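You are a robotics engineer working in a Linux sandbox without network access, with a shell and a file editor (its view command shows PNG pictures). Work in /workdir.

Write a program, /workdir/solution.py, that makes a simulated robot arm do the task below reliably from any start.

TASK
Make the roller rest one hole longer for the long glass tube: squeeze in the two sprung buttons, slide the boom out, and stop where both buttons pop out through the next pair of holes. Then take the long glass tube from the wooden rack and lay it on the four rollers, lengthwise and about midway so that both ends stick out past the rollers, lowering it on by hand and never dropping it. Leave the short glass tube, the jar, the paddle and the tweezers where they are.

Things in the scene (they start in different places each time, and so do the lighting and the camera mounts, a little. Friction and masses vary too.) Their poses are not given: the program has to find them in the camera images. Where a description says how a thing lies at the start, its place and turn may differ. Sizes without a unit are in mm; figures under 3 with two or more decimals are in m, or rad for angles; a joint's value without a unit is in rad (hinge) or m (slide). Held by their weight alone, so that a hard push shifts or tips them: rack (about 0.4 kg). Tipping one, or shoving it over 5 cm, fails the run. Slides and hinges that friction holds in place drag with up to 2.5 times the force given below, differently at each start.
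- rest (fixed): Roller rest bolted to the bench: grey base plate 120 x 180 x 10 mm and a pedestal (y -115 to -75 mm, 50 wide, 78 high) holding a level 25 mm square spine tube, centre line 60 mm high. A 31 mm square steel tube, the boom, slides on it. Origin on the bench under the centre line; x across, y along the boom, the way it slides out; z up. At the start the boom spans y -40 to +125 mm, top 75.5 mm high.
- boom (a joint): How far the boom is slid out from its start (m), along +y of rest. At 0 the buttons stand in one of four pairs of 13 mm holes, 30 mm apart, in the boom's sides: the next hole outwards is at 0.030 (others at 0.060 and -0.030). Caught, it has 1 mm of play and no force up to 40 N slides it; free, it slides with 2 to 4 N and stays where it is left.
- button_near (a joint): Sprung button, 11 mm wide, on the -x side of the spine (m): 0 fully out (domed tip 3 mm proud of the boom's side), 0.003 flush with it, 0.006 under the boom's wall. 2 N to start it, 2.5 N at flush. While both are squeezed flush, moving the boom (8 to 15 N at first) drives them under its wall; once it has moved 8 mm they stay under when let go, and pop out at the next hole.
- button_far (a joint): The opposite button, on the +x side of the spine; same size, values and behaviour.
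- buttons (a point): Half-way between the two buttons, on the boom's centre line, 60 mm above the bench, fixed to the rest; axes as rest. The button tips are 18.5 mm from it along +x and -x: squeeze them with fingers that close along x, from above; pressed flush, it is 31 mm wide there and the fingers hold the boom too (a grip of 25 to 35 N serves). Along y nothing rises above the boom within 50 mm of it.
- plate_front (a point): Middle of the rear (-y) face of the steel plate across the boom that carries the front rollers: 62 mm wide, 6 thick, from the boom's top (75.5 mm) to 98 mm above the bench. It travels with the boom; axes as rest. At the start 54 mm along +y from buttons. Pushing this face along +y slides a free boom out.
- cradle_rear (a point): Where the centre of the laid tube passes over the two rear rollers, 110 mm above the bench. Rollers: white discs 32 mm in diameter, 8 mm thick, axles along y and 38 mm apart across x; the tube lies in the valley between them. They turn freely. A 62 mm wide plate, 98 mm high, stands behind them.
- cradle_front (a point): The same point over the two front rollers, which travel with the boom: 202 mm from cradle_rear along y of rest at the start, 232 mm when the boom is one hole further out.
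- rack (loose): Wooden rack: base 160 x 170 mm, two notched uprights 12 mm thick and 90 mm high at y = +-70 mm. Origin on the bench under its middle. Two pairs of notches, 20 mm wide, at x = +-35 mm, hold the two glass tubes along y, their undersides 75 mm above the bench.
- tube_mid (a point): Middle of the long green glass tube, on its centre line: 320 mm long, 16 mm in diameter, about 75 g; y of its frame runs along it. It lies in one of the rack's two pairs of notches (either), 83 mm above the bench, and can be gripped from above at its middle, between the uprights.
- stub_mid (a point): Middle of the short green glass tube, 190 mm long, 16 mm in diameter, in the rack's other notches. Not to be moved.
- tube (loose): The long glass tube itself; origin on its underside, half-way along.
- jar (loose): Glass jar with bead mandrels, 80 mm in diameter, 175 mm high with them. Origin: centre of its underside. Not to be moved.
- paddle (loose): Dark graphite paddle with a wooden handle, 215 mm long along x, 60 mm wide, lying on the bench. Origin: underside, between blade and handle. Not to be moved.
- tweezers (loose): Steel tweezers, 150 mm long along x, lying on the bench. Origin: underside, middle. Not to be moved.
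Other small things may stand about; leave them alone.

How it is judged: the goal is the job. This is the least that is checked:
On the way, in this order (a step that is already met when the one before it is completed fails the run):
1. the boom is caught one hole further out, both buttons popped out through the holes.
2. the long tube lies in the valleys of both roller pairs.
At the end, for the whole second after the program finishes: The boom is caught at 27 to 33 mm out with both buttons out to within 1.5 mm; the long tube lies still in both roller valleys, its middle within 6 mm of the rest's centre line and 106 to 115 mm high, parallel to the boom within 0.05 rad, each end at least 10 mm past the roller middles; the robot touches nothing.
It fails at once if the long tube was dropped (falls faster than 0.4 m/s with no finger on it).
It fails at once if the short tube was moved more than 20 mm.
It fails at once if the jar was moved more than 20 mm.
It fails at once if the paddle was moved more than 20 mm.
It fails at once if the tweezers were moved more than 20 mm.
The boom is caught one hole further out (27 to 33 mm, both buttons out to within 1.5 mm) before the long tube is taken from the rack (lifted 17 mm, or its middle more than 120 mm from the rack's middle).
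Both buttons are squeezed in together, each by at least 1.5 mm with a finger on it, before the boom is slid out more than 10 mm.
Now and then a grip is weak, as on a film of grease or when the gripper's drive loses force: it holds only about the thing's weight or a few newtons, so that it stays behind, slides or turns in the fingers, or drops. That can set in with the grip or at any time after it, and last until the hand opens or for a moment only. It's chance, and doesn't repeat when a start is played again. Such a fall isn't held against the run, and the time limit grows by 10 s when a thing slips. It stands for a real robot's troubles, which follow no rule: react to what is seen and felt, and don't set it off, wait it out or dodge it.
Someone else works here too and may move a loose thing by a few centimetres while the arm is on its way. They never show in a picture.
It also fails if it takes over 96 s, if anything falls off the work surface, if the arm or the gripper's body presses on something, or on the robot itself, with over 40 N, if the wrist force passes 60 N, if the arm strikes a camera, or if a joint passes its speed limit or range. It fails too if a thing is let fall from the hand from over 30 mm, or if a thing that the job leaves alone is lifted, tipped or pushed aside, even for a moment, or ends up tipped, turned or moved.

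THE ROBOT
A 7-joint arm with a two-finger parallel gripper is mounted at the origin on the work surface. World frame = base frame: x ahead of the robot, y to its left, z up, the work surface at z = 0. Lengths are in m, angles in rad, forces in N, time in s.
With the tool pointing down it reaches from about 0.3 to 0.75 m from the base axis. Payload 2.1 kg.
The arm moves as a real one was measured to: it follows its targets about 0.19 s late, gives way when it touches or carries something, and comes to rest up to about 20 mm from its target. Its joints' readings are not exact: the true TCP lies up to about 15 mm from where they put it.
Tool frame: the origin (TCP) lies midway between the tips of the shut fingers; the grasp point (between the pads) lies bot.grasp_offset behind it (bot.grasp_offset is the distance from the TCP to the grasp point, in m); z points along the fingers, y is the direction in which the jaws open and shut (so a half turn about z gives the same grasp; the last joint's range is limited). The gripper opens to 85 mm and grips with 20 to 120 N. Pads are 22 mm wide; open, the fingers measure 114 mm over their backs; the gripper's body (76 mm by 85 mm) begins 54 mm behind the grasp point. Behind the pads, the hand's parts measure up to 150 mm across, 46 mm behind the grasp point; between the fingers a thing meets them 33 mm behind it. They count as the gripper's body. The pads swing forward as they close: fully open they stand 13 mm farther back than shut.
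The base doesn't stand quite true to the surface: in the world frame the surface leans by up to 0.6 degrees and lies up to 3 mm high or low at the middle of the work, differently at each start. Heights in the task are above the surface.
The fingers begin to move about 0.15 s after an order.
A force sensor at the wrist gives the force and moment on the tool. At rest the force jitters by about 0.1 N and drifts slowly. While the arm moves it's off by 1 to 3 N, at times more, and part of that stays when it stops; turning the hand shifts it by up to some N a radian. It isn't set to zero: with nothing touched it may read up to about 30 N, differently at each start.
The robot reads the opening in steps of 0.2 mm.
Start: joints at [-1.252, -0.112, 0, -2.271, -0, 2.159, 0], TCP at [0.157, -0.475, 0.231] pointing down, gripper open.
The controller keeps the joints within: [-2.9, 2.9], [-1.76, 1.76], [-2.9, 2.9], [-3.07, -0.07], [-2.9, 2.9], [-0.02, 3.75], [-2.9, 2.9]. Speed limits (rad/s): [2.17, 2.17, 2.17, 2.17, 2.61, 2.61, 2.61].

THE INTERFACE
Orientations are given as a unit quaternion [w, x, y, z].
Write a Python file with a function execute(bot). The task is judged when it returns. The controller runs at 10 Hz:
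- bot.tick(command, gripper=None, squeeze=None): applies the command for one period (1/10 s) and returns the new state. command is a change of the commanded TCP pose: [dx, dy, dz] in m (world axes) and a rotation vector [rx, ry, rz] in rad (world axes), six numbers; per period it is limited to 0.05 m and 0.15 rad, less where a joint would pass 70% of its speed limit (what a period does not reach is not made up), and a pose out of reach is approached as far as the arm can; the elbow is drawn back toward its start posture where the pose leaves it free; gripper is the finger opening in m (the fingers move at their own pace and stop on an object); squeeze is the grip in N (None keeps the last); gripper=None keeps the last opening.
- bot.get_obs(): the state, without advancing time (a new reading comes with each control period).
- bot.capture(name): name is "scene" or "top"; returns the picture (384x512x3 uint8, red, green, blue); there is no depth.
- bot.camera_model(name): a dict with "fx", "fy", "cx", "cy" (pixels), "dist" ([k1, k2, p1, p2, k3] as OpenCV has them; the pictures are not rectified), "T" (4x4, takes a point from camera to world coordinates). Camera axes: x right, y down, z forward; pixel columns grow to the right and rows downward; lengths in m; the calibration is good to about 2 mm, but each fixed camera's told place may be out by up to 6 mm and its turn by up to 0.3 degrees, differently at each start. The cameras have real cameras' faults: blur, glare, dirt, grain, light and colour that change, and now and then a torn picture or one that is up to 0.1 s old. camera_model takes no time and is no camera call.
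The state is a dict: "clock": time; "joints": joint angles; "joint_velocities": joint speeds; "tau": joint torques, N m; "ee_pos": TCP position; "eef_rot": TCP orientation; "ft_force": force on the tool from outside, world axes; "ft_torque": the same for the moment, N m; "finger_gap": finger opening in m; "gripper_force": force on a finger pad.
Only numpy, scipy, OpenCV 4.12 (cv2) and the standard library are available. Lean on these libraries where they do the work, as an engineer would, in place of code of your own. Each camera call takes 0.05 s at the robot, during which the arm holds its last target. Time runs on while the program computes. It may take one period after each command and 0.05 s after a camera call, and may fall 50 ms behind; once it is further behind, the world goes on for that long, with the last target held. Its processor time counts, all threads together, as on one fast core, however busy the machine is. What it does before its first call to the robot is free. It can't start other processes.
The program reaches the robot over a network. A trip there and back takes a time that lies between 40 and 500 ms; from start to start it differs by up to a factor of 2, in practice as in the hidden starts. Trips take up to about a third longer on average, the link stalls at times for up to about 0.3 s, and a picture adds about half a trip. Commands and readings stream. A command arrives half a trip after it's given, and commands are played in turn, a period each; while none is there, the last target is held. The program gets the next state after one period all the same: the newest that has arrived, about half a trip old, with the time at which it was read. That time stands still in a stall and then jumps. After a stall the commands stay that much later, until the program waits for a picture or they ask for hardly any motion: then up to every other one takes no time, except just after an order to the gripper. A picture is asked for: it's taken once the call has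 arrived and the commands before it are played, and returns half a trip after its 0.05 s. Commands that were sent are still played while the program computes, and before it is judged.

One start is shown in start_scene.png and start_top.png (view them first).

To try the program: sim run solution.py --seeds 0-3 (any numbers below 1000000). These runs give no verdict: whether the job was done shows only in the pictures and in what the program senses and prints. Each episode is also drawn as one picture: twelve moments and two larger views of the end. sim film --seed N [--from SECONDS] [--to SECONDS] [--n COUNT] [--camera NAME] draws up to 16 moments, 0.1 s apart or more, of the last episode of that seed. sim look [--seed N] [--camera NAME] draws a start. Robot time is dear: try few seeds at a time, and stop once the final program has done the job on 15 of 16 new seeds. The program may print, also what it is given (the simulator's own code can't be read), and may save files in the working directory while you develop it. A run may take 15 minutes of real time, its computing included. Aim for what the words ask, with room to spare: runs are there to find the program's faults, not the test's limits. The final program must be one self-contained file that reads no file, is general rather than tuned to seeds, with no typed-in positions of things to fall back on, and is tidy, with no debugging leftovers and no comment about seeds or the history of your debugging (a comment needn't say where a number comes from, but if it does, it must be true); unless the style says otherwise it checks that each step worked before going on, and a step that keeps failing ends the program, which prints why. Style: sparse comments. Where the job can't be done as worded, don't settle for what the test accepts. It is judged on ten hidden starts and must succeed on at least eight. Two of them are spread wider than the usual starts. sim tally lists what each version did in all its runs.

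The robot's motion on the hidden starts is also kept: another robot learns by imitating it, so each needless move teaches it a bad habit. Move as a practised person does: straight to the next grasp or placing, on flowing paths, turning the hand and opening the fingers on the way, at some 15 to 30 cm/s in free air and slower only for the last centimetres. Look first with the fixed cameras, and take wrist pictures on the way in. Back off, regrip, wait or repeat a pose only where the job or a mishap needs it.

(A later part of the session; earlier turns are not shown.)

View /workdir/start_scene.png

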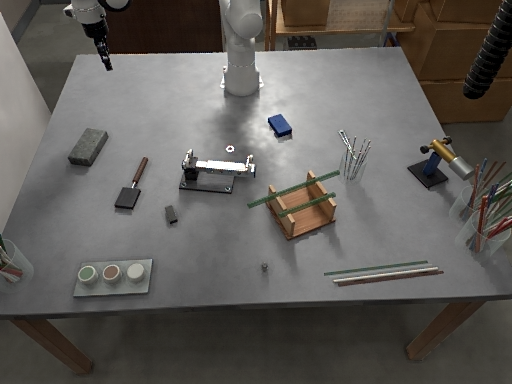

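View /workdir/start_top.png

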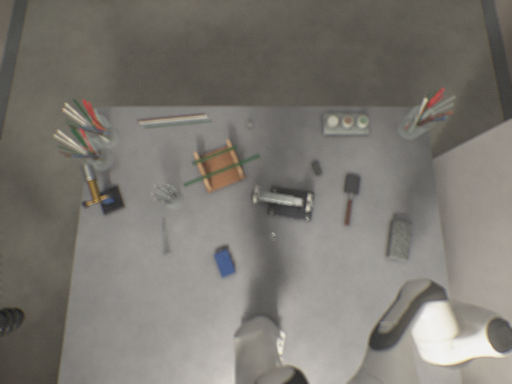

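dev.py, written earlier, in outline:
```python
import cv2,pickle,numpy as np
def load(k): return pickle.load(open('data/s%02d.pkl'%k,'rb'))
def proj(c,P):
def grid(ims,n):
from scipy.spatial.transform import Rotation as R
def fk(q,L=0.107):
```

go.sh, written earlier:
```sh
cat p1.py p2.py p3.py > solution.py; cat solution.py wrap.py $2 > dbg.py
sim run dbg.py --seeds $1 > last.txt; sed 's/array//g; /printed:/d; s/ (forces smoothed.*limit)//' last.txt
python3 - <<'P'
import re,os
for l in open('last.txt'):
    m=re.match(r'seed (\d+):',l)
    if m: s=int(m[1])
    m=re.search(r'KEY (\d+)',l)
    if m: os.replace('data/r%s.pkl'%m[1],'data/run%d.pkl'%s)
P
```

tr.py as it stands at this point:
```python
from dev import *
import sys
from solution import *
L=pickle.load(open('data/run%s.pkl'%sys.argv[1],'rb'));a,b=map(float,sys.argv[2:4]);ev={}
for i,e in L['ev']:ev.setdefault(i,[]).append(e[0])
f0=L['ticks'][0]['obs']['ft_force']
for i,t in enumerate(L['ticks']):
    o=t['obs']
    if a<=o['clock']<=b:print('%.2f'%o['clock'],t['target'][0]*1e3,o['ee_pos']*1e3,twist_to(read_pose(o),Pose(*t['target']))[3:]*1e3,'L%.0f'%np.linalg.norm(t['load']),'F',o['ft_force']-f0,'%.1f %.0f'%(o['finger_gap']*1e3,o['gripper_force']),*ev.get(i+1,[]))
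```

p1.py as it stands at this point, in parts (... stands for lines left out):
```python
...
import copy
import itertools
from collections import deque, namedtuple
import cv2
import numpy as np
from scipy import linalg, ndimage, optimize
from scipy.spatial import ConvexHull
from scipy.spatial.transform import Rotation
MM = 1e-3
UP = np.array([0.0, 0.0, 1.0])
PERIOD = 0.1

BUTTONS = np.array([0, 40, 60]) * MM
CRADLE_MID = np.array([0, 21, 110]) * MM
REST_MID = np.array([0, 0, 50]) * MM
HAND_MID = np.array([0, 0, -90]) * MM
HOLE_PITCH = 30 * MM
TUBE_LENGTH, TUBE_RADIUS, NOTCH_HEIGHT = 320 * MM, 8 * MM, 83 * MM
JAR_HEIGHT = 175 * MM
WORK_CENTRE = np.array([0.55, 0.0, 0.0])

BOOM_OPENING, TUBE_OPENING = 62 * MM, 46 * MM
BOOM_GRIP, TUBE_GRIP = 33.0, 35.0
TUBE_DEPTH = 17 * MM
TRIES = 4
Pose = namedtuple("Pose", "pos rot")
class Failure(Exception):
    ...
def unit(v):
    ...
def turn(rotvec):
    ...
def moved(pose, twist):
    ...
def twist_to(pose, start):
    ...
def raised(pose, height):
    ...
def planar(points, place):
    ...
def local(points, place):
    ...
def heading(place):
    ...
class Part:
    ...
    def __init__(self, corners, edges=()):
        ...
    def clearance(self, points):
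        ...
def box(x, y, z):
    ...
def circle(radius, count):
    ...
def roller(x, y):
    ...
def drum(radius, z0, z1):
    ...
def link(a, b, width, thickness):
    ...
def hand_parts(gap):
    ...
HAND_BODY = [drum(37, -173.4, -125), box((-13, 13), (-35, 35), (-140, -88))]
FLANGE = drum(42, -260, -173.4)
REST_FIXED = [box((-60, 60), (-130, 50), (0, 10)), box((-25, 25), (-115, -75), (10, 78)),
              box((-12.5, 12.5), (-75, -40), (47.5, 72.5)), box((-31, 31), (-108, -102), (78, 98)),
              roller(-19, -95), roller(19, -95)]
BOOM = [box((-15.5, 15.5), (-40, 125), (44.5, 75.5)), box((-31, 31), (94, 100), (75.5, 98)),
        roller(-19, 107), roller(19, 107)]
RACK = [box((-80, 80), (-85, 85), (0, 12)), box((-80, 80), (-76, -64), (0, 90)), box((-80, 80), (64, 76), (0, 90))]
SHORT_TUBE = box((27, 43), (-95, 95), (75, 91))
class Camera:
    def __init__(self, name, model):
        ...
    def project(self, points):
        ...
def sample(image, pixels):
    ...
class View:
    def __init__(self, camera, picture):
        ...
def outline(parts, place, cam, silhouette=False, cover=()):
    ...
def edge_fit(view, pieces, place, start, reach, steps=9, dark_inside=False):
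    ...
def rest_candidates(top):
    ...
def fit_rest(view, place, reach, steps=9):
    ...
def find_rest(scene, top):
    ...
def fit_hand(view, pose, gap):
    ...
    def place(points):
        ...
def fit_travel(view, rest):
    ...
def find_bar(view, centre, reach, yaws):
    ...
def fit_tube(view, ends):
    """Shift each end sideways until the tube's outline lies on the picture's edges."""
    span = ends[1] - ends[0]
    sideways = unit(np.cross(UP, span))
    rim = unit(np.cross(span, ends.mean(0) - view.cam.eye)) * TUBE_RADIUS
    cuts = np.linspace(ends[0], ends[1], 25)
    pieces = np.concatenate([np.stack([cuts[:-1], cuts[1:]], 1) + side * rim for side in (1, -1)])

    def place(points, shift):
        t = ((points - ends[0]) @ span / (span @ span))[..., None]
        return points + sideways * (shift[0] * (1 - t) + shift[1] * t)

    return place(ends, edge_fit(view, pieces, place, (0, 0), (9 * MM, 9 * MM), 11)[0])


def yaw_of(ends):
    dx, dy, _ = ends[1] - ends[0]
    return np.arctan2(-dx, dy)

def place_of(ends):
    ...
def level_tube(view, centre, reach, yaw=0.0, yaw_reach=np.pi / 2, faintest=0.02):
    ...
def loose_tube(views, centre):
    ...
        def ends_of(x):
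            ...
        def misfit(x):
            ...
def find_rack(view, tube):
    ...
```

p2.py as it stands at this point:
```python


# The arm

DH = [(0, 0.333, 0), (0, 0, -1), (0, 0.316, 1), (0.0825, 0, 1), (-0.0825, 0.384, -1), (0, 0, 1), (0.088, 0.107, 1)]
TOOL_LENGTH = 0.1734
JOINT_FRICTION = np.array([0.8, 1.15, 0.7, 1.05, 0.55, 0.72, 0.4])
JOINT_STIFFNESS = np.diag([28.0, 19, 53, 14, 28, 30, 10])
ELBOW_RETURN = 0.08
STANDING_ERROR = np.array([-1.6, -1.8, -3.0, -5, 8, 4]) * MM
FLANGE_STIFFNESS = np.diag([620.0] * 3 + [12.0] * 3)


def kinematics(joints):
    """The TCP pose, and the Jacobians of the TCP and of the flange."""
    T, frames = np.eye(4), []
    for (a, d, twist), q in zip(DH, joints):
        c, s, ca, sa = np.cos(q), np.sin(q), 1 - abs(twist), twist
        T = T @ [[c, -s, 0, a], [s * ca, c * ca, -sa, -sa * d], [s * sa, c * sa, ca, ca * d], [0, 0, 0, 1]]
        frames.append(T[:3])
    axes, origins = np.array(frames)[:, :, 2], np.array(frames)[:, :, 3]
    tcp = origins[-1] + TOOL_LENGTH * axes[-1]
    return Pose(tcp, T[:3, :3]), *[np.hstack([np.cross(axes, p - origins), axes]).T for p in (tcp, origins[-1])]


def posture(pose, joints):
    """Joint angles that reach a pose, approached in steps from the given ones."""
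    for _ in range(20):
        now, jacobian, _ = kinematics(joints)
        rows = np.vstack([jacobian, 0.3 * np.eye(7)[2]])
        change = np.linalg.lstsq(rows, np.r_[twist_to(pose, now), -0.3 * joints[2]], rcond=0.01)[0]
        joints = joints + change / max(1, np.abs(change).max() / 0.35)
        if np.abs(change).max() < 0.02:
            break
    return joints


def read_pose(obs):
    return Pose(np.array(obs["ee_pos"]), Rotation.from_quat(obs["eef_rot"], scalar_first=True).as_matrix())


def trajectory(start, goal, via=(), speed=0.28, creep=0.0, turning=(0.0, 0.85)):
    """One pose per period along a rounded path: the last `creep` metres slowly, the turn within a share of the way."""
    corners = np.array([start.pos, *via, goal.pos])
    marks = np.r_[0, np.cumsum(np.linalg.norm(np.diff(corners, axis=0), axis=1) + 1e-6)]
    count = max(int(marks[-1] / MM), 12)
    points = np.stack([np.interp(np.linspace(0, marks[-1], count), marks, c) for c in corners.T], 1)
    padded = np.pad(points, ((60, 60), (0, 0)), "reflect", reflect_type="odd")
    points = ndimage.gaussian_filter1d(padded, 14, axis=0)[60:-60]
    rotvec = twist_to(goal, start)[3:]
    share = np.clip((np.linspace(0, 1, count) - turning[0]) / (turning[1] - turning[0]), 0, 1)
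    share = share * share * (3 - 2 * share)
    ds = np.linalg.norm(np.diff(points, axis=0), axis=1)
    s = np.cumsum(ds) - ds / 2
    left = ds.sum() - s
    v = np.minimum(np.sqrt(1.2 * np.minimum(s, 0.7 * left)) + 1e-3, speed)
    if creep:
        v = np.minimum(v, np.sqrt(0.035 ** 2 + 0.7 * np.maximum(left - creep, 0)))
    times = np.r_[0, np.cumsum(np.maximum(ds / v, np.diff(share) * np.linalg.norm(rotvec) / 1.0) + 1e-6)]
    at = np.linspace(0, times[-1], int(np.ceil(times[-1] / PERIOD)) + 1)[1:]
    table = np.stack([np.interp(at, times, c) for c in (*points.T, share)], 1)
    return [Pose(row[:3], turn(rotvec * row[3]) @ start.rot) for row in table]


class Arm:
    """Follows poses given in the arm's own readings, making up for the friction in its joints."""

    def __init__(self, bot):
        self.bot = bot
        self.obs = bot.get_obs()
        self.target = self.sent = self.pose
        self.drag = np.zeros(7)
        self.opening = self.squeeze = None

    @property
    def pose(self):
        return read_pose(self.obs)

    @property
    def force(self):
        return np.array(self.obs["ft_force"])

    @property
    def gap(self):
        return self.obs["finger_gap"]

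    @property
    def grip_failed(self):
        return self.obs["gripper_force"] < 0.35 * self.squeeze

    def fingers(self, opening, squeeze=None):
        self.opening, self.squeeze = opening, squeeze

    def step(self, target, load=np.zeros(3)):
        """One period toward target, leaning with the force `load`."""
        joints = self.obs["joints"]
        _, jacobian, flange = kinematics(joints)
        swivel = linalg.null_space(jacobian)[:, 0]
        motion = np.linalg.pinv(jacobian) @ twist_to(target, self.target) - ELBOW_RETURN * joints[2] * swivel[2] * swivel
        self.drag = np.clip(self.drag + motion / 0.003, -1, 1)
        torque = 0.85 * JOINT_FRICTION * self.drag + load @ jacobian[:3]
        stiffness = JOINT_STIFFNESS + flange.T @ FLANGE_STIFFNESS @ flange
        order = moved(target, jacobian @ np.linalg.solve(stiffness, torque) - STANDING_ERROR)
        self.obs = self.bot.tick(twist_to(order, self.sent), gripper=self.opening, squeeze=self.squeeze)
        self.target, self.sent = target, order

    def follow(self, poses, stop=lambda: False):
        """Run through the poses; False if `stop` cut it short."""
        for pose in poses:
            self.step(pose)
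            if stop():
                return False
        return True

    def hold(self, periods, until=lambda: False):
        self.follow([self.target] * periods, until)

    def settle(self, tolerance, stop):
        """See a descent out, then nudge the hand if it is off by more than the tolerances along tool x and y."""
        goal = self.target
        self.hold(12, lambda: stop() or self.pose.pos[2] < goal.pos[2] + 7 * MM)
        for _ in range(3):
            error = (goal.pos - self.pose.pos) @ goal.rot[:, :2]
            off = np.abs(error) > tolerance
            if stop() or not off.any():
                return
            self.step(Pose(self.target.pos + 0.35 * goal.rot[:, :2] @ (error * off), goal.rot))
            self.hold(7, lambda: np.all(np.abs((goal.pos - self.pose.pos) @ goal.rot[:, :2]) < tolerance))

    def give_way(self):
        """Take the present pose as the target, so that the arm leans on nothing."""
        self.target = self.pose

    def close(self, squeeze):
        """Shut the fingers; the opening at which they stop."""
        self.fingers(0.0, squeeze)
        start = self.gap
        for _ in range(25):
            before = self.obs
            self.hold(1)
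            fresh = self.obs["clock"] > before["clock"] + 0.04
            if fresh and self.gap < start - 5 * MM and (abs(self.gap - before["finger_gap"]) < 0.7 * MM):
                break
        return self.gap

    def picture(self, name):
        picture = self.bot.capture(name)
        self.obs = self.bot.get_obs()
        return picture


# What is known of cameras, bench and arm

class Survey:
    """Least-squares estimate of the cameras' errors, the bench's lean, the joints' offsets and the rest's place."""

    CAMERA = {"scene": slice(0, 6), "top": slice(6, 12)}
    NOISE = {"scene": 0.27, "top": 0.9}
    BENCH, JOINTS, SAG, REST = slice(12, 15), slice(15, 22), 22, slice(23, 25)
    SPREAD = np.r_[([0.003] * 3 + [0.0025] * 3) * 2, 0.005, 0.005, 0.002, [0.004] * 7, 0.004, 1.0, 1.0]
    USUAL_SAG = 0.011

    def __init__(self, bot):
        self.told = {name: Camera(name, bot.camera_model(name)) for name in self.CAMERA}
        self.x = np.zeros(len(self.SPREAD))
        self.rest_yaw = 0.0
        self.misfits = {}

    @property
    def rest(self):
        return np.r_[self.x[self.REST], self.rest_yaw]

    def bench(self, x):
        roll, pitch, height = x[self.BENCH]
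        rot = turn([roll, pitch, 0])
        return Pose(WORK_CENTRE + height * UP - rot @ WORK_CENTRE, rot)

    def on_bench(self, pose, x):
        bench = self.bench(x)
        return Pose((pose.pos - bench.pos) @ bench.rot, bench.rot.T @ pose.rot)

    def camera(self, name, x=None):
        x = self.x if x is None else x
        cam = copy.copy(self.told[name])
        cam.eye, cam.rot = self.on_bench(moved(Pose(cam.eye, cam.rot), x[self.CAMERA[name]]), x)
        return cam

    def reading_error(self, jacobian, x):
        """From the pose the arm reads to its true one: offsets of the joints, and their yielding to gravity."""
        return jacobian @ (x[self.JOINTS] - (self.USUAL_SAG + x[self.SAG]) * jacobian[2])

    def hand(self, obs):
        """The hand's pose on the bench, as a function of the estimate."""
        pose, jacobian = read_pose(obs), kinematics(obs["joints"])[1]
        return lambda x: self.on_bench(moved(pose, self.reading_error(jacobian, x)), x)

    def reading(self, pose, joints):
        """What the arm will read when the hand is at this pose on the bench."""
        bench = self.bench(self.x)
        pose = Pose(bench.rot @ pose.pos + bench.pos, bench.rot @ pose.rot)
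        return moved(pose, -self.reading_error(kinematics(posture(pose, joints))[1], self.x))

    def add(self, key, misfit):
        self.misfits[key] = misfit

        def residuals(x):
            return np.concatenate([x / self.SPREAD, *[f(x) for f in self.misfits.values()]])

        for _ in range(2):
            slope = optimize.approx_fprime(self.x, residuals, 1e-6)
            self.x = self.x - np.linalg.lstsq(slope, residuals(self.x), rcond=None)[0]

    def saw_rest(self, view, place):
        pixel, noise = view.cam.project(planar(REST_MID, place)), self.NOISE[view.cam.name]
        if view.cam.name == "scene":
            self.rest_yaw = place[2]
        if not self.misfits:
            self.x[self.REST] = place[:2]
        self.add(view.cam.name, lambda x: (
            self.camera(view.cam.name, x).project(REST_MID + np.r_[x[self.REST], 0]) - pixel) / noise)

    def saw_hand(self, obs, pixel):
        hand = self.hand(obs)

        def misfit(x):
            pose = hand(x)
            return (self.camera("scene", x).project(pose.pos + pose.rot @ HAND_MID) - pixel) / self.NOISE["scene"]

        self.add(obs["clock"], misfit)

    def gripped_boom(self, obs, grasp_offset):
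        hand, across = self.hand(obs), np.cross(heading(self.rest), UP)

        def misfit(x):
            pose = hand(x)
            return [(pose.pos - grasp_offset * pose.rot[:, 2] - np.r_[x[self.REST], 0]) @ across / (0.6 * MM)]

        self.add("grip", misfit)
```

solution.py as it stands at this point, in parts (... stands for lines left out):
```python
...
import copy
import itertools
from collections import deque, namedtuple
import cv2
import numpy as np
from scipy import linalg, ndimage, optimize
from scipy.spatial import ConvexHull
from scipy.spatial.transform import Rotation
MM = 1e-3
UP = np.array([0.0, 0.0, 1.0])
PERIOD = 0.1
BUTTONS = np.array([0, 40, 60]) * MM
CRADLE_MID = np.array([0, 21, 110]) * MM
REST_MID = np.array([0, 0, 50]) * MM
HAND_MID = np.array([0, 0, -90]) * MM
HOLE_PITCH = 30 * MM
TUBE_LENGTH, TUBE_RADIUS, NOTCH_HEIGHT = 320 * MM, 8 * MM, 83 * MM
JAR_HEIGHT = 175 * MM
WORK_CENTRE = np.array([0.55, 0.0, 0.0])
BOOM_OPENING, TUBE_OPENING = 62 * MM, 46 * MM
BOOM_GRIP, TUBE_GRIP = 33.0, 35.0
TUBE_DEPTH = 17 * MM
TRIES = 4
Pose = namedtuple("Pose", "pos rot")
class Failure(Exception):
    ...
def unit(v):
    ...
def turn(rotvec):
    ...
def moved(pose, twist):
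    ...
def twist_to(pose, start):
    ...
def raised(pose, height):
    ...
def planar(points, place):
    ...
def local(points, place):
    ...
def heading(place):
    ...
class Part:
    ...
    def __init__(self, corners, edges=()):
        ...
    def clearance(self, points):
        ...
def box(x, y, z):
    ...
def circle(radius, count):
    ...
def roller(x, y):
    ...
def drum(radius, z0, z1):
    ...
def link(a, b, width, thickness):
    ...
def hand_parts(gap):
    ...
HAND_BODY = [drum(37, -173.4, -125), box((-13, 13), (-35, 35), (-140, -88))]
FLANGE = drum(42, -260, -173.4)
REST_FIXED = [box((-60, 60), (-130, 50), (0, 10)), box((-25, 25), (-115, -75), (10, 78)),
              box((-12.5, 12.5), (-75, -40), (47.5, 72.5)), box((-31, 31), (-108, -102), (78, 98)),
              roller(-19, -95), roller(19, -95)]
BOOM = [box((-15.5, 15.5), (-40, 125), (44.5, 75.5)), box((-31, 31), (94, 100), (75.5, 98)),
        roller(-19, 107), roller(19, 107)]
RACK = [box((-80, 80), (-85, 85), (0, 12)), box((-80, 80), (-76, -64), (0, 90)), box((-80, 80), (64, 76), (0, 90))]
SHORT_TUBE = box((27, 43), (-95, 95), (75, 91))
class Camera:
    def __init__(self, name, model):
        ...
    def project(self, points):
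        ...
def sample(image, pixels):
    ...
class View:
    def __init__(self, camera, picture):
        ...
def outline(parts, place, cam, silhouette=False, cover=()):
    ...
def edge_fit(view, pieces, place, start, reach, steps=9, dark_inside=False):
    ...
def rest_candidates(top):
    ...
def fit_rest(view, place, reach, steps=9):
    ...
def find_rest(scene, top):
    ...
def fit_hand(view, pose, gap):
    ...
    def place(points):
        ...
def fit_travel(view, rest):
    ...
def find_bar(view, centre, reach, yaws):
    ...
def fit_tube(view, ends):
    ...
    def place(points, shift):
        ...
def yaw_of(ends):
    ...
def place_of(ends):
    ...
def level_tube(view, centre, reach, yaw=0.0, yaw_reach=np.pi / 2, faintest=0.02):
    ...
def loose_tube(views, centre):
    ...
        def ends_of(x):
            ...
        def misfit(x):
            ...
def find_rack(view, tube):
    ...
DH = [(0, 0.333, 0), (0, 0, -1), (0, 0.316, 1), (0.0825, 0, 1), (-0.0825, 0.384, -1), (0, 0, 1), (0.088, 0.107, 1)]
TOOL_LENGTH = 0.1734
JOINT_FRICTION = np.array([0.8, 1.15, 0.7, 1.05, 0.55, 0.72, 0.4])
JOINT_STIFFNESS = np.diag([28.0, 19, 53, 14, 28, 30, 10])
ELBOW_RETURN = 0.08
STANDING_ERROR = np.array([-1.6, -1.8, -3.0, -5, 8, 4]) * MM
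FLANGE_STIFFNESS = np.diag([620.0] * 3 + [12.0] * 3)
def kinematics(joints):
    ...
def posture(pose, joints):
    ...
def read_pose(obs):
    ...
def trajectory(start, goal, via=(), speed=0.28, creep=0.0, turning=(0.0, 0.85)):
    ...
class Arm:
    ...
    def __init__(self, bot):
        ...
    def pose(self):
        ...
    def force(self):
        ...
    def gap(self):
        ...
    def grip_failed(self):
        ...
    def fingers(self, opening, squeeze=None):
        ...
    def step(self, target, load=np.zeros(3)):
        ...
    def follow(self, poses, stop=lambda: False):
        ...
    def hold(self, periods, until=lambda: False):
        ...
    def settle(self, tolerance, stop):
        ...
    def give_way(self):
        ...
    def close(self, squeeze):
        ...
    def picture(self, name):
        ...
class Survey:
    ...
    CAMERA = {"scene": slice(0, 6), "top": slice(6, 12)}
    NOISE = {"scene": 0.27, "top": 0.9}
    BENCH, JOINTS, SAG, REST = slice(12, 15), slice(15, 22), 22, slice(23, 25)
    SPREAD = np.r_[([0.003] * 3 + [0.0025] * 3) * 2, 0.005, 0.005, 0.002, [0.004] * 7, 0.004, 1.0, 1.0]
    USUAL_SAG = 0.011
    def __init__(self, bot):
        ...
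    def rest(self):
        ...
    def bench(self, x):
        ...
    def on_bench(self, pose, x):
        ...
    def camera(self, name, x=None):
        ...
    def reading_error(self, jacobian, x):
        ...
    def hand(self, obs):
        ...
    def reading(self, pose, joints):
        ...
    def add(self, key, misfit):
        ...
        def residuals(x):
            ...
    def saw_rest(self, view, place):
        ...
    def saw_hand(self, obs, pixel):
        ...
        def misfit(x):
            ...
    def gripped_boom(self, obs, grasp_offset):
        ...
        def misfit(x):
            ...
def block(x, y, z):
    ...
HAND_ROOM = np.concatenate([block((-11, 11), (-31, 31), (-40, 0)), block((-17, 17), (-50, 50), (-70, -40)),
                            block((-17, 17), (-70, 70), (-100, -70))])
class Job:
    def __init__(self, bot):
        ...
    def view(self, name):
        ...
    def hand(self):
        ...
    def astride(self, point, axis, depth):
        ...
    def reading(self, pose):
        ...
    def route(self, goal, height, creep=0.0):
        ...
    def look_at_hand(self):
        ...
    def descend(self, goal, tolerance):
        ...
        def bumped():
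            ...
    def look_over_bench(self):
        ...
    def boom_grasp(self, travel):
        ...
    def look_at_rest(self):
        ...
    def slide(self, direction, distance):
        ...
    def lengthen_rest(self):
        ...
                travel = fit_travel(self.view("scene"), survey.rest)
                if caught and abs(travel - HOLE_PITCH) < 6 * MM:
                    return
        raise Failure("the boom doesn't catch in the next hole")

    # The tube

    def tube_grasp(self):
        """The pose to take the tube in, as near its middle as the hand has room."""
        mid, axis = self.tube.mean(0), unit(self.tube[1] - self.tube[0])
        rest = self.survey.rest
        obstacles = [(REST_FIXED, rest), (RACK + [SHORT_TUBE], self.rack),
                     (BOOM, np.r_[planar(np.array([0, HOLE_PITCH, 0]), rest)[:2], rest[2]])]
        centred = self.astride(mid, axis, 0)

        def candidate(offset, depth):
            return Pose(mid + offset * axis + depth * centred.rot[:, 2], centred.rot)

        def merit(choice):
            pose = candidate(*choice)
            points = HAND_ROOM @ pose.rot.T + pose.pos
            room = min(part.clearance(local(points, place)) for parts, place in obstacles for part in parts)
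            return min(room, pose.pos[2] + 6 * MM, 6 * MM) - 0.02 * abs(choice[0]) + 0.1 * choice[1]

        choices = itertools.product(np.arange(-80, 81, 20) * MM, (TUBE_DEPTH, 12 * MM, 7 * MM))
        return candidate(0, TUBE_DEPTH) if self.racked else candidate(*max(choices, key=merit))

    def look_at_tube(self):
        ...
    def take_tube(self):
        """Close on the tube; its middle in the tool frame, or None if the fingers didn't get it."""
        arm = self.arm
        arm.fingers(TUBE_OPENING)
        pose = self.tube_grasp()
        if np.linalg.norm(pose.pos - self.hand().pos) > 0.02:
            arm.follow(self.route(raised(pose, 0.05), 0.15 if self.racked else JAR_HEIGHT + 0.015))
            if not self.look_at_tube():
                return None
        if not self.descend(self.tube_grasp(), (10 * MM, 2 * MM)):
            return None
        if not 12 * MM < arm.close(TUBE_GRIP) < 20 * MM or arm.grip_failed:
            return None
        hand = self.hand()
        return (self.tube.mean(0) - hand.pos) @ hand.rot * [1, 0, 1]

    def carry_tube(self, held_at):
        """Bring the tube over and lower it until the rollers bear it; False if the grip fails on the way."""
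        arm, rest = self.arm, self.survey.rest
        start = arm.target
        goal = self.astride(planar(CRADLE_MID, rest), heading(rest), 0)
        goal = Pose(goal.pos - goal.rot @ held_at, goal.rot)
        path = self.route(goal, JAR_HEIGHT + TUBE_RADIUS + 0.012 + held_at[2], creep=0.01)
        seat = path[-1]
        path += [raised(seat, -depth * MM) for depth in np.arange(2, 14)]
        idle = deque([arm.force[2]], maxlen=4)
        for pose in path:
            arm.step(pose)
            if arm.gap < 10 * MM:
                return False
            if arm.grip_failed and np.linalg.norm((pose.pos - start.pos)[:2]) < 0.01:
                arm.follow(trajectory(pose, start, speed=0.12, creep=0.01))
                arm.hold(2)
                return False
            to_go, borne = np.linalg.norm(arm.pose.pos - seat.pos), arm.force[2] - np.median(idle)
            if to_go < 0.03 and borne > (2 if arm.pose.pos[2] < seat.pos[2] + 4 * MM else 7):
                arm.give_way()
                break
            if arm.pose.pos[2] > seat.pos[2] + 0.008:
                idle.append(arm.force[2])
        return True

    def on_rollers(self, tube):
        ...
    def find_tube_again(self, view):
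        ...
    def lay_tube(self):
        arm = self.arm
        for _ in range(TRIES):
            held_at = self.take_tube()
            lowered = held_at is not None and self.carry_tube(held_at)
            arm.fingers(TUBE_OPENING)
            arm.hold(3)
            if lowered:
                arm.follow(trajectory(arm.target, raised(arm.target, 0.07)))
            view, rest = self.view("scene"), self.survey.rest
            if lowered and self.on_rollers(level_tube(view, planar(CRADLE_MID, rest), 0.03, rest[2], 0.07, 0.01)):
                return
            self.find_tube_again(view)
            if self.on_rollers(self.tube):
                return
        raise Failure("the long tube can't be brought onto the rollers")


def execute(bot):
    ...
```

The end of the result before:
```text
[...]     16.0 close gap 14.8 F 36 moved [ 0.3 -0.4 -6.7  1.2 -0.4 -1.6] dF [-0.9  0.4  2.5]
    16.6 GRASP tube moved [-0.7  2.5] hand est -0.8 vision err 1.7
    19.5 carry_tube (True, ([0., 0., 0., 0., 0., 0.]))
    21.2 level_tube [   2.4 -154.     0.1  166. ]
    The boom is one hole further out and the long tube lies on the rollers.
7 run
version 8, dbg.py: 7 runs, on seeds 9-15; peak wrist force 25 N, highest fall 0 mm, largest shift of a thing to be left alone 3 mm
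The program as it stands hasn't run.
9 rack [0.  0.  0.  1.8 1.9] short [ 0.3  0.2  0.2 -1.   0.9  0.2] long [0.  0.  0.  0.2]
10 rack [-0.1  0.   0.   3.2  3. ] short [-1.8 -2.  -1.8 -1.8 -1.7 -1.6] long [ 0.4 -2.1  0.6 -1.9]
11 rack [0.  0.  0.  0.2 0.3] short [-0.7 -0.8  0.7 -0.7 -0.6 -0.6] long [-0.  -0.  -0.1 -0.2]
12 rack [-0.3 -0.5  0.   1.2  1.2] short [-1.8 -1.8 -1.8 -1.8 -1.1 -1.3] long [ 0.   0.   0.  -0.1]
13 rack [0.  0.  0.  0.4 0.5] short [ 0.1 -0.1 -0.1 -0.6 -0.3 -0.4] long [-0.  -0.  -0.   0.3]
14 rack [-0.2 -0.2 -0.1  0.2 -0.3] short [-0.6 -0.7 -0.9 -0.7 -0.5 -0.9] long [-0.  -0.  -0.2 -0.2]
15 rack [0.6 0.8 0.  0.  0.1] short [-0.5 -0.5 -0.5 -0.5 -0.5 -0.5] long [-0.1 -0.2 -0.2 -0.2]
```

```bash
cd /workdir; cat > t10.py <<'E'
from dev import *
import solution as S
from solution import *
class B:
    def __init__(s,L):s.L=L
    def camera_model(s,n):return s.L['cam'][n]
def fit2(view,ends,k,pol):
    v=copy.copy(view);v.grey=view.grey-k*view.green
    span = ends[1] - ends[0]
    sideways = unit(np.cross(UP, span))
    rim = unit(np.cross(span, ends.mean(0) - view.cam.eye)) * TUBE_RADIUS
    cuts = np.linspace(ends[0], ends[1], 25);pc=np.stack([cuts[:-1], cuts[1:]], 1)
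    pieces = np.concatenate([pc+rim,pc[:,::-1]-rim])
    def place(points, shift):
        t = ((points - ends[0]) @ span / (span @ span))[..., None]
        return points + sideways * (shift[0] * (1 - t) + shift[1] * t)
    if pol<0:pieces=pieces[:,::-1]
    sh,sc=edge_fit(v, pieces, place, (0, 0), (9 * MM, 9 * MM), 11,pol!=0)
    return place(ends,sh),sc
D=[]
for k in range(9,16):
    L=pickle.load(open('data/run%s.pkl'%k,'rb'));sv=Survey(B(L));sv.x=L['x'];cam=sv.camera('scene')
    V=[View(cam,sh['im']) for sh in L['shots'] if sh['name']=='scene'];t0,t1,o=L['grasp'];h=sv.hand(o)(sv.x);r=L['rest']
    bars=[find_bar(v,t0.mean(0),.03,yaw_of(t0)+np.arange(-.07,.07,.035))[0] for v in V[:5]]+[find_bar(V[5],planar(CRADLE_MID,r),.03,r[2]+np.arange(-.07,.07,.035))[0]]
    D.append((V,bars,h,r,t0))
for kk,pol in((0,0),(0,1),(0,-1),(1,1),(2,1),(4,1),(1,-1),(2,-1),(4,-1)):
    A=[];C=[];Rr=[];Y=[];sc=[]
    for V,bars,h,r,t0 in D:
        F=[fit2(v,b,kk,pol) for v,b in zip(V,bars)];sc.append(np.mean([f[1] for f in F]));F=[f[0] for f in F]
        C.append(np.std([local(f,place_of(t0))[:,0] for f in F[:4]],0).mean())
        g=h.pos-.017*h.rot[:,2];A.append(-local(g,place_of(F[4]))[0]);Y.append((np.arctan2(-h.rot[0,0],h.rot[1,0])-yaw_of(F[4])+np.pi/2)%np.pi-np.pi/2);Rr.append(local(F[5],r)[:,0])
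    print(kk,pol,'%.2f'%np.mean(sc),'err',np.array(A)*1e3,'scatter',np.array(C)*1e3,'yaw',np.array(Y)*1e3,'\n    roll',np.ravel(Rr)*1e3)
E
python3 t10.py
```

```text
0 0 0.43 err [3.1 5.8 1.4 0.6 1.2 0.8 1.8] scatter [0.1 1.2 0.1 0.  0.1 0.1 0. ] yaw [13.5 25.9 10.8 12.9  8.1  8.3 11.9] 
    roll [ 0.3  2.   1.9  3.9  6.7  0.6  1.   0.1  2.1  0.9  0.4  1.1  2.5 -0. ]
0 1 0.43 err [3.1 5.8 1.5 0.6 1.3 0.8 1.8] scatter [0.  0.3 0.2 0.1 0.1 0.1 0. ] yaw [13.5 25.9  8.9 12.9  8.5  8.3 11.9] 
    roll [0.3 2.  1.9 3.9 6.7 0.6 1.  0.1 2.1 0.8 0.3 1.  2.5 0. ]
0 -1 0.05 err [ -9.4 -10.5  -9.8   6.1 -10.4  -8.7 -12.2] scatter [0.  0.  0.  0.  0.  0.3 0. ] yaw [34.  36.2  2.1 -5.6 -0.7  5.4  1.2] 
    roll [  8.6   6.6  -8.9  -9.   -9.   -9.  -13.  -13.    6.6   6.6   9.    9.   -9.   -9. ]
1 1 0.47 err [3.1 5.4 1.4 0.4 1.2 0.8 1.8] scatter [0.1 0.6 0.2 0.1 0.1 0.1 0.1] yaw [13.5 23.  10.8 12.   7.7  8.3 11.9] 
    roll [0.2 1.9 1.7 3.8 5.5 0.7 0.8 0.1 2.1 0.7 0.3 1.  2.5 0. ]
2 1 0.50 err [3.1 5.2 1.4 0.4 1.2 0.8 1.7] scatter [0.1 0.6 0.1 0.1 0.1 0.1 0. ] yaw [13.5 22.1 10.8 12.   8.1  8.7 11.4] 
    roll [0.1 1.9 1.7 3.8 5.2 0.7 0.8 0.1 2.1 0.8 0.3 1.  2.5 0. ]
4 1 0.56 err [3.  4.7 1.3 0.4 1.  0.7 1.7] scatter [0.  0.5 0.1 0.1 0.  0.1 0.1] yaw [13.9 19.  10.7 12.   7.8  8.7 11.2] 
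    roll [ 0.   1.8  1.9  3.4  1.8  1.7  0.7  0.1  2.1  0.7  0.3  1.   2.4 -0.2]
1 -1 0.04 err [ -9.4 -10.5  -9.8 -10.9 -10.4  -8.7 -12.2] scatter [0.  0.  0.  0.  0.  0.3 0. ] yaw [34.  36.2  2.1  0.6 -0.7  5.4  1.2] 
    roll [  8.8   6.6  -9.   -9.   -9.   -9.  -13.  -13.    6.6   6.6   9.    9.   -9.   -9. ]
2 -1 0.04 err [ -9.4 -10.5  -9.8 -10.9 -10.4  -8.9 -12.2] scatter [0.  0.  9.  0.  0.  2.4 0. ] yaw [34.  36.2  2.1  0.6 -0.7  4.   1.2] 
    roll [  9.    6.6  -9.   -9.   -9.   -9.  -13.  -13.    6.6   6.6   9.    9.   -9.   -9. ]
4 -1 0.03 err [ -9.4 -10.5  -9.8 -10.9 -10.4  -9.9 -12.2] scatter [0.  0.  0.  0.  0.  2.8 0. ] yaw [34.  36.2  2.1  0.6 -0.7 -2.2  1.2] 
    roll [  9.    6.6  -9.   -9.   -9.   -9.  -13.  -13.    6.6   6.6   9.    9.   -9.   -9. ]
```

```bash
cd /workdir; python3 - <<'E'
s=open('p1.py').read()
s=s.replace("""    pieces = np.concatenate([np.stack([cuts[:-1], cuts[1:]], 1) + side * rim for side in (1, -1)])
""","""    axis = np.stack([cuts[:-1], cuts[1:]], 1)
    pieces = np.concatenate([axis + rim, axis[:, ::-1] - rim])
    green_as_dark = copy.copy(view)
    green_as_dark.grey = view.grey - 4 * view.green
""").replace("""    return place(ends, edge_fit(view, pieces, place, (0, 0), (9 * MM, 9 * MM), 11)[0])
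""","""    shift, _ = edge_fit(green_as_dark, pieces, place, (0, 0), (9 * MM, 9 * MM), 11, dark_inside=True)
    towards_camera = sideways * (sideways @ unit(view.cam.eye - ends.mean(0)))
    return place(ends, shift) - TUBE_EDGE_BIAS * towards_camera
""").replace("JAR_HEIGHT = 175","TUBE_EDGE_BIAS = 2.2 * MM\nJAR_HEIGHT = 175")
open('p1.py','w').write(s)
s=open('p2.py').read()
s=s.replace("    USUAL_SAG = 0.011\n","    USUAL_OFFSETS, USUAL_SAG = np.r_[np.zeros(6), 0.01], 0.011\n").replace("(x[self.JOINTS] - (self","(self.USUAL_OFFSETS + x[self.JOINTS] - (self")
open('p2.py','w').write(s)
E
cat > inj_drop.py <<'E'
_lob=Job.look_over_bench
def _l(s):
    _lob(s); s.rng=np.random.default_rng(int(abs(s.survey.rest[0])*1e6)); a=s.rng.uniform(0,6.28); d=.04*np.array([np.cos(a),np.sin(a),0]); s.tube=s.tube+d; s.rack=s.rack+d
    s.dropat=s.rng.uniform(.2,.9); s.slipat=s.rng.uniform(-.002,.012); s.mode=None; s.done=set(); _say('INJ',d*1e3,s.dropat,s.slipat)
    bot=s.arm.bot
    class Bt:
        def __getattr__(z,n): return getattr(bot,n)
        def tick(z,c,gripper=None,squeeze=None):
            if gripper: s.weak=False
            if s.mode=='slide' and 'slide' not in s.done and np.linalg.norm(s.arm.pose.pos-s.p0)>s.slipat: s.done.add('slide'); s.weak=.033
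            if s.mode=='carry' and 'carry' not in s.done and np.linalg.norm((s.arm.target.pos-s.p0)[:2])>s.dropat*np.linalg.norm(s.survey.rest[:2]-s.p0[:2]): s.done.add('carry'); s.weak=.02; s.n=2
            g=s.weak or gripper
            if s.weak==.02:
                s.n-=1
                if s.n<0: s.weak=False
            return bot.tick(c,gripper=g,squeeze=squeeze)
    s.weak=False; s.arm.bot=Bt()
Job.look_over_bench=_l
def _mode(name,m):
    f=getattr(Job,name)
    def g(s,*a):
        s.mode=m; s.p0=s.arm.pose.pos; r=f(s,*a); s.mode=None; return r
    setattr(Job,name,g)
_mode('slide','slide'); _mode('carry_tube','carry')
_spy('tube_grasp',lambda r,a:((r.pos-a[0].tube.mean(0))@r.rot*1e3),Job)
E
bash go.sh 16-18 inj_drop.py | grep -v -e KEY ; sim tally | tail -2
```

```text
seed 16: ran (60.29 s, 1.17 s of it while the program computed)
  peaks: {'wrist_N': 56.9, 'joint_speed': 0.38}
    0.8 level_tube [ 537.  -258.4  630.6   47.6]
    0.8 INJ [34.8 19.7  0. ] 0.5277775915747066 0.003052081995622246
    4.9 fit_hand (([-0.1, -0.2]), 0.38, 'err', ([ 0.9,  2.8, -1.2,  9.3,  7.4,  1.5]))
    6.1 descend (True, ([ 0. , -0.2,  5. ,  0.8,  2.2, -0.3]))
    6.9 close gap 30.7 F 36 moved [ 0.7  1.6 -5.4 -0.7 -4.2  3.3] dF [ 0.5 -0.1  0.7]
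    8.3 slide False
    9.1 fit_travel 21.5
    10.0 descend (True, ([ 2.6,  9.2,  0.1, -0.7,  1.2, -4.6]))
    10.8 close gap 30.7 F 36 moved [-2.6 -8.4  0.6 -4.1 -0.2  7.5] dF [ 1.5  0.5 -3.4]
    13.5 slide True
    14.2 fit_travel 31.2
    14.2 tube_grasp [ 0.  0. 17.]
    17.0 fit_hand (([-0. , -0.1]), 0.27, 'err', ([ 2.8, 19.6, -0.3, -7.6,  3.1, -2.4]))
    17.0 level_tube [ 120.8 -289.7  193.2   22. ]
    17.0 tube_grasp [ 0.  0. 17.]
    19.9 descend (True, ([ 5.6, 20.1,  0.3, -1.8,  1.8, -7. ]))
    20.7 close gap 14.8 F 35 moved [ 0.1 -0.2  0.5 -0.6 -1.8  1.9] dF [0.3 0.  0.1]
    22.7 carry_tube (False, ([ 14.8,  17.2,  57.7, -13.6,  -3.5,   4.7]))
    23.4 level_tube None
    27.6 loose_tube [460.1 -81.8  24.  466.  238.1  25.2]
    27.6 tube_grasp [60.  0. 17.]
    31.6 fit_hand (([ 0. , -0.3]), 0.32, 'err', ([  7.6,  18.7,  20.3, -14.3,  -9.4,   1.4]))
    31.6 level_tube [  34.6 -148.6   17.8  171.2]
    31.6 tube_grasp [60.  0. 17.]
    32.9 descend (False, ([  7.5,  16.7,  20.3, -28.6, -17.2,   0.7]))
    37.9 loose_tube [ 456.7 -105.    20.8  470.   214.7   29.4]
    37.9 tube_grasp [40. -0. 17.]
    42.1 fit_hand (([-0.1, -0.2]), 0.32, 'err', ([  7.4,  19. ,  20.9, -13.8,  -8.7,   0.9]))
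    42.1 level_tube [  35.  -147.9   18.4  167.7]
    42.1 tube_grasp [60.  0. 17.]
    43.5 descend (False, ([  7.4,  19.6,  20.8, -49.1, -15.2,  17.7]))
    48.5 loose_tube [460.1 -89.2  23.9 464.  230.8  22.8]
    48.5 tube_grasp [60.  0. 17.]
    52.5 fit_hand (([ 0.1, -0.1]), 0.32, 'err', ([  7.4,  19. ,  21.5, -15.7,  -9.2,   0.8]))
    52.5 level_tube [  33.7 -144.    16.7  167.8]
    52.5 tube_grasp [60.  0. 17.]
    53.9 descend (False, ([  7.4,  19.1,  21.5, -30. , -17.6,  -0.4]))
    58.8 loose_tube [460.3 -89.7  24.4 461.7 230.3  20.2]
    Stopped: the long tube can't be brought onto the rollers
seed 17: ran (57.16 s, 1.24 s of it while the program computed)
  peaks: {'wrist_N': 18.56, 'joint_speed': 0.43}
    0.8 level_tube [ 631.3 -280.   619.9   39.8]
    0.8 INJ [-11.3  38.4   0. ] 0.3882899355052438 0.0062575480950831635
    4.6 fit_hand (([-0.5, -1.6]), 0.5, 'err', ([ 2.1,  2.3, -3.2,  5. ,  1.8,  2.3]))
    5.9 descend (True, ([ 0.5,  0.8,  5.4,  2.5, -0.6,  0.3]))
    6.7 close gap 30.7 F 37 moved [-1.6  0.9 -6.  -3.1  1.6  1.3] dF [-2.  -0.2  1.6]
    8.2 slide False
    9.0 fit_travel 29.7
    9.6 descend (True, ([ 0.3,  6.7,  0.1,  2.8, -0.6,  4.5]))
    10.4 close gap 30.7 F 36 moved [-0.1 -4.9  0.2 -3.  -1.9 -4.1] dF [-2.3  0.   0.8]
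    11.6 slide True
    12.2 fit_travel 29.8
    12.2 tube_grasp [ 0.  0. 17.]
    14.4 fit_hand (([0.3, 0.2]), 0.49, 'err', ([ 3.8,  0.9, -2.3,  1.4, -1. , -1.4]))
    14.4 level_tube [ 124.5 -140.8   97.   178. ]
    14.4 tube_grasp [ 0.  0. 17.]
    15.8 descend (True, ([-0.2,  0.7,  2.6, -2.6, -1.3, -1.9]))
    16.6 close gap 14.8 F 35 moved [ 0.5 -0.  -3.1 -0.1 -1.5  0. ] dF [-0.2  0.   1.1]
    18.3 carry_tube (False, ([ 5.9,  0.1, 39.4, -3.2, -2.9, -0.2]))
    19.1 level_tube [ 149.1 -147.9  103.5  144.7]
    22.8 loose_tube [ 596.1 -281.4    7.7  569.3   37.5    9.6]
    22.8 tube_grasp [0. 0. 7.]
    26.9 fit_hand (([ 0.2, -0. ]), 0.42, 'err', ([-1.5,  1.8, -2.2, -0.2, -2.1,  2.9]))
    26.9 level_tube [  93.7 -163.3   48.   153.4]
    26.9 tube_grasp [0. 0. 7.]
    28.3 descend (False, ([  7.7,   1.7, -36.9,  -6.8, -16.1,   5.9]))
    33.2 loose_tube [ 596.1 -281.3    7.7  569.9   37.6    8.3]
    33.2 tube_grasp [0. 0. 7.]
    37.2 fit_hand (([ 0. , -0.1]), 0.42, 'err', ([-1.5,  1.8, -2.3, -0.3, -2. ,  2. ]))
    37.2 level_tube [  93.8 -163.1   49.1  149.7]
    37.2 tube_grasp [0. 0. 7.]
    39.5 descend (False, ([  7.3,  -0.1, -36.7,  -5.7, -12.4,   5.3]))
    44.4 loose_tube [ 596.3 -280.6    7.7  570.8   38.4    8.3]
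    44.4 tube_grasp [0. 0. 7.]
    48.6 fit_hand (([-0. , -0.1]), 0.4, 'err', ([-1.2,  1.9, -2.5,  0.3, -2.1,  0.7]))
    48.6 level_tube [  94.5 -166.3   49.4  150.5]
    48.6 tube_grasp [40. -0. 17.]
    50.8 descend (False, ([  8.4, -25.5, -34.3,  -3. ,  -9.2,   3.8]))
    55.6 loose_tube [ 605.2 -281.8    7.7  566.2   35.8    8. ]
    Stopped: the long tube can't be brought onto the rollers
seed 18: ran (64.45 s, 1.15 s of it while the program computed)
  peaks: {'wrist_N': 24.12, 'joint_speed': 0.47}
    1.0 level_tube [ 702.6 -159.2  666.9  158.8]
    1.0 INJ [ -4.  -39.8   0. ] 0.24737323051904864 0.004379692511901553
    5.6 fit_hand (([ 0.4, -0.3]), 0.43, 'err', ([-0.7,  0.2, -5.7, -3.3,  5.5,  6.4]))
    7.0 descend (True, ([-0.1,  0.2,  0.2,  0.3,  3.3,  0.5]))
    7.9 close gap 30.9 F 36 moved [-0.5  1.  -0.3 -4.3 -3.3  2.2] dF [-0.9  0.3  0.5]
    9.5 slide False
    10.3 fit_travel 27.6
    11.3 descend (True, ([ 3.9,  8.4, -1.8, -1.8,  3.7, -1.6]))
    12.2 close gap 30.9 F 34 moved [-4.  -7.2  1.9 -2.8 -4.1  3.7] dF [-1.5  0.8  1.2]
    13.5 slide True
    14.4 fit_travel 30.5
    14.4 tube_grasp [ 0.  0. 17.]
    17.2 fit_hand (([0. , 0.1]), 0.36, 'err', ([ 2. , -1.2, -1.3, -6.7, -2.2, -3.3]))
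    17.2 level_tube [ 227.3 -170.7  133.6  135.3]
    17.2 tube_grasp [ 0.  0. 17.]
    18.6 descend (True, ([ 1.1,  1. ,  3. , -5.5, -2.4,  2. ]))
    19.4 close gap 14.8 F 35 moved [ 0.6 -1.  -3.  -0.1 -1.7 -1.4] dF [0.2 0.4 1. ]
    21.3 carry_tube (False, ([29. , -0.3, 65.5,  1.9,  5.2,  2.1]))
    22.2 level_tube None
    26.5 loose_tube [ 560.6 -105.4   12.   594.7  212.8   10.2]
    26.5 tube_grasp [40.  0.  7.]
    31.0 fit_hand (([ 0.1, -0. ]), 0.39, 'err', ([-1.8,  1. , -2.7, -1.2,  0.7,  0.5]))
    31.0 level_tube [  82.7 -164.8   57.4  154.2]
    31.0 tube_grasp [40.  0.  7.]
    33.3 descend (False, ([ -0.5,  -2. , -38.9,  -5.5,  -6.8,  -0.1]))
    38.9 loose_tube [ 560.1 -105.4   11.3  594.9  212.7   10.5]
    38.9 tube_grasp [40. -0.  7.]
    43.4 fit_hand (([ 0.1, -0. ]), 0.39, 'err', ([-1.5,  1.3, -2.9, -1. ,  0.8, -0.7]))
    43.4 level_tube [  82.8 -164.8   57.4  154.2]
    43.4 tube_grasp [40.  0.  7.]
    45.4 descend (False, ([ -0.1,  -1.9, -38.8,  -5.6,  -7.5,   2.4]))
    50.9 loose_tube [ 560.3 -106.3   11.8  595.1  211.8   10.7]
    50.9 tube_grasp [40.  0.  7.]
    55.4 fit_hand (([-0. , -0.1]), 0.4, 'err', ([-1.8,  1.2, -2.9, -1.1,  0.8, -0.7]))
    55.4 level_tube [  82.2 -161.7   57.3  153.3]
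    55.4 tube_grasp [40. -0.  7.]
    57.2 descend (False, ([ -0.6,  -0.1, -38.9,  -5. ,  -6.9,   2. ]))
    62.9 loose_tube [ 560.4 -107.1   11.7  594.9  211.1   10.7]
    Stopped: the long tube can't be brought onto the rollers
seed 16 drawn, picture: /workdir/pics/film_42_16.png
seed 17 drawn, picture: /workdir/pics/film_42_17.png
seed 18 drawn, picture: /workdir/pics/film_42_18.png
3 run
version 9, dbg.py: 3 runs, on seeds 16-18; peak wrist force 57 N, highest fall 149 mm, largest shift of a thing to be left alone 35 mm
The program as it stands hasn't run.
```

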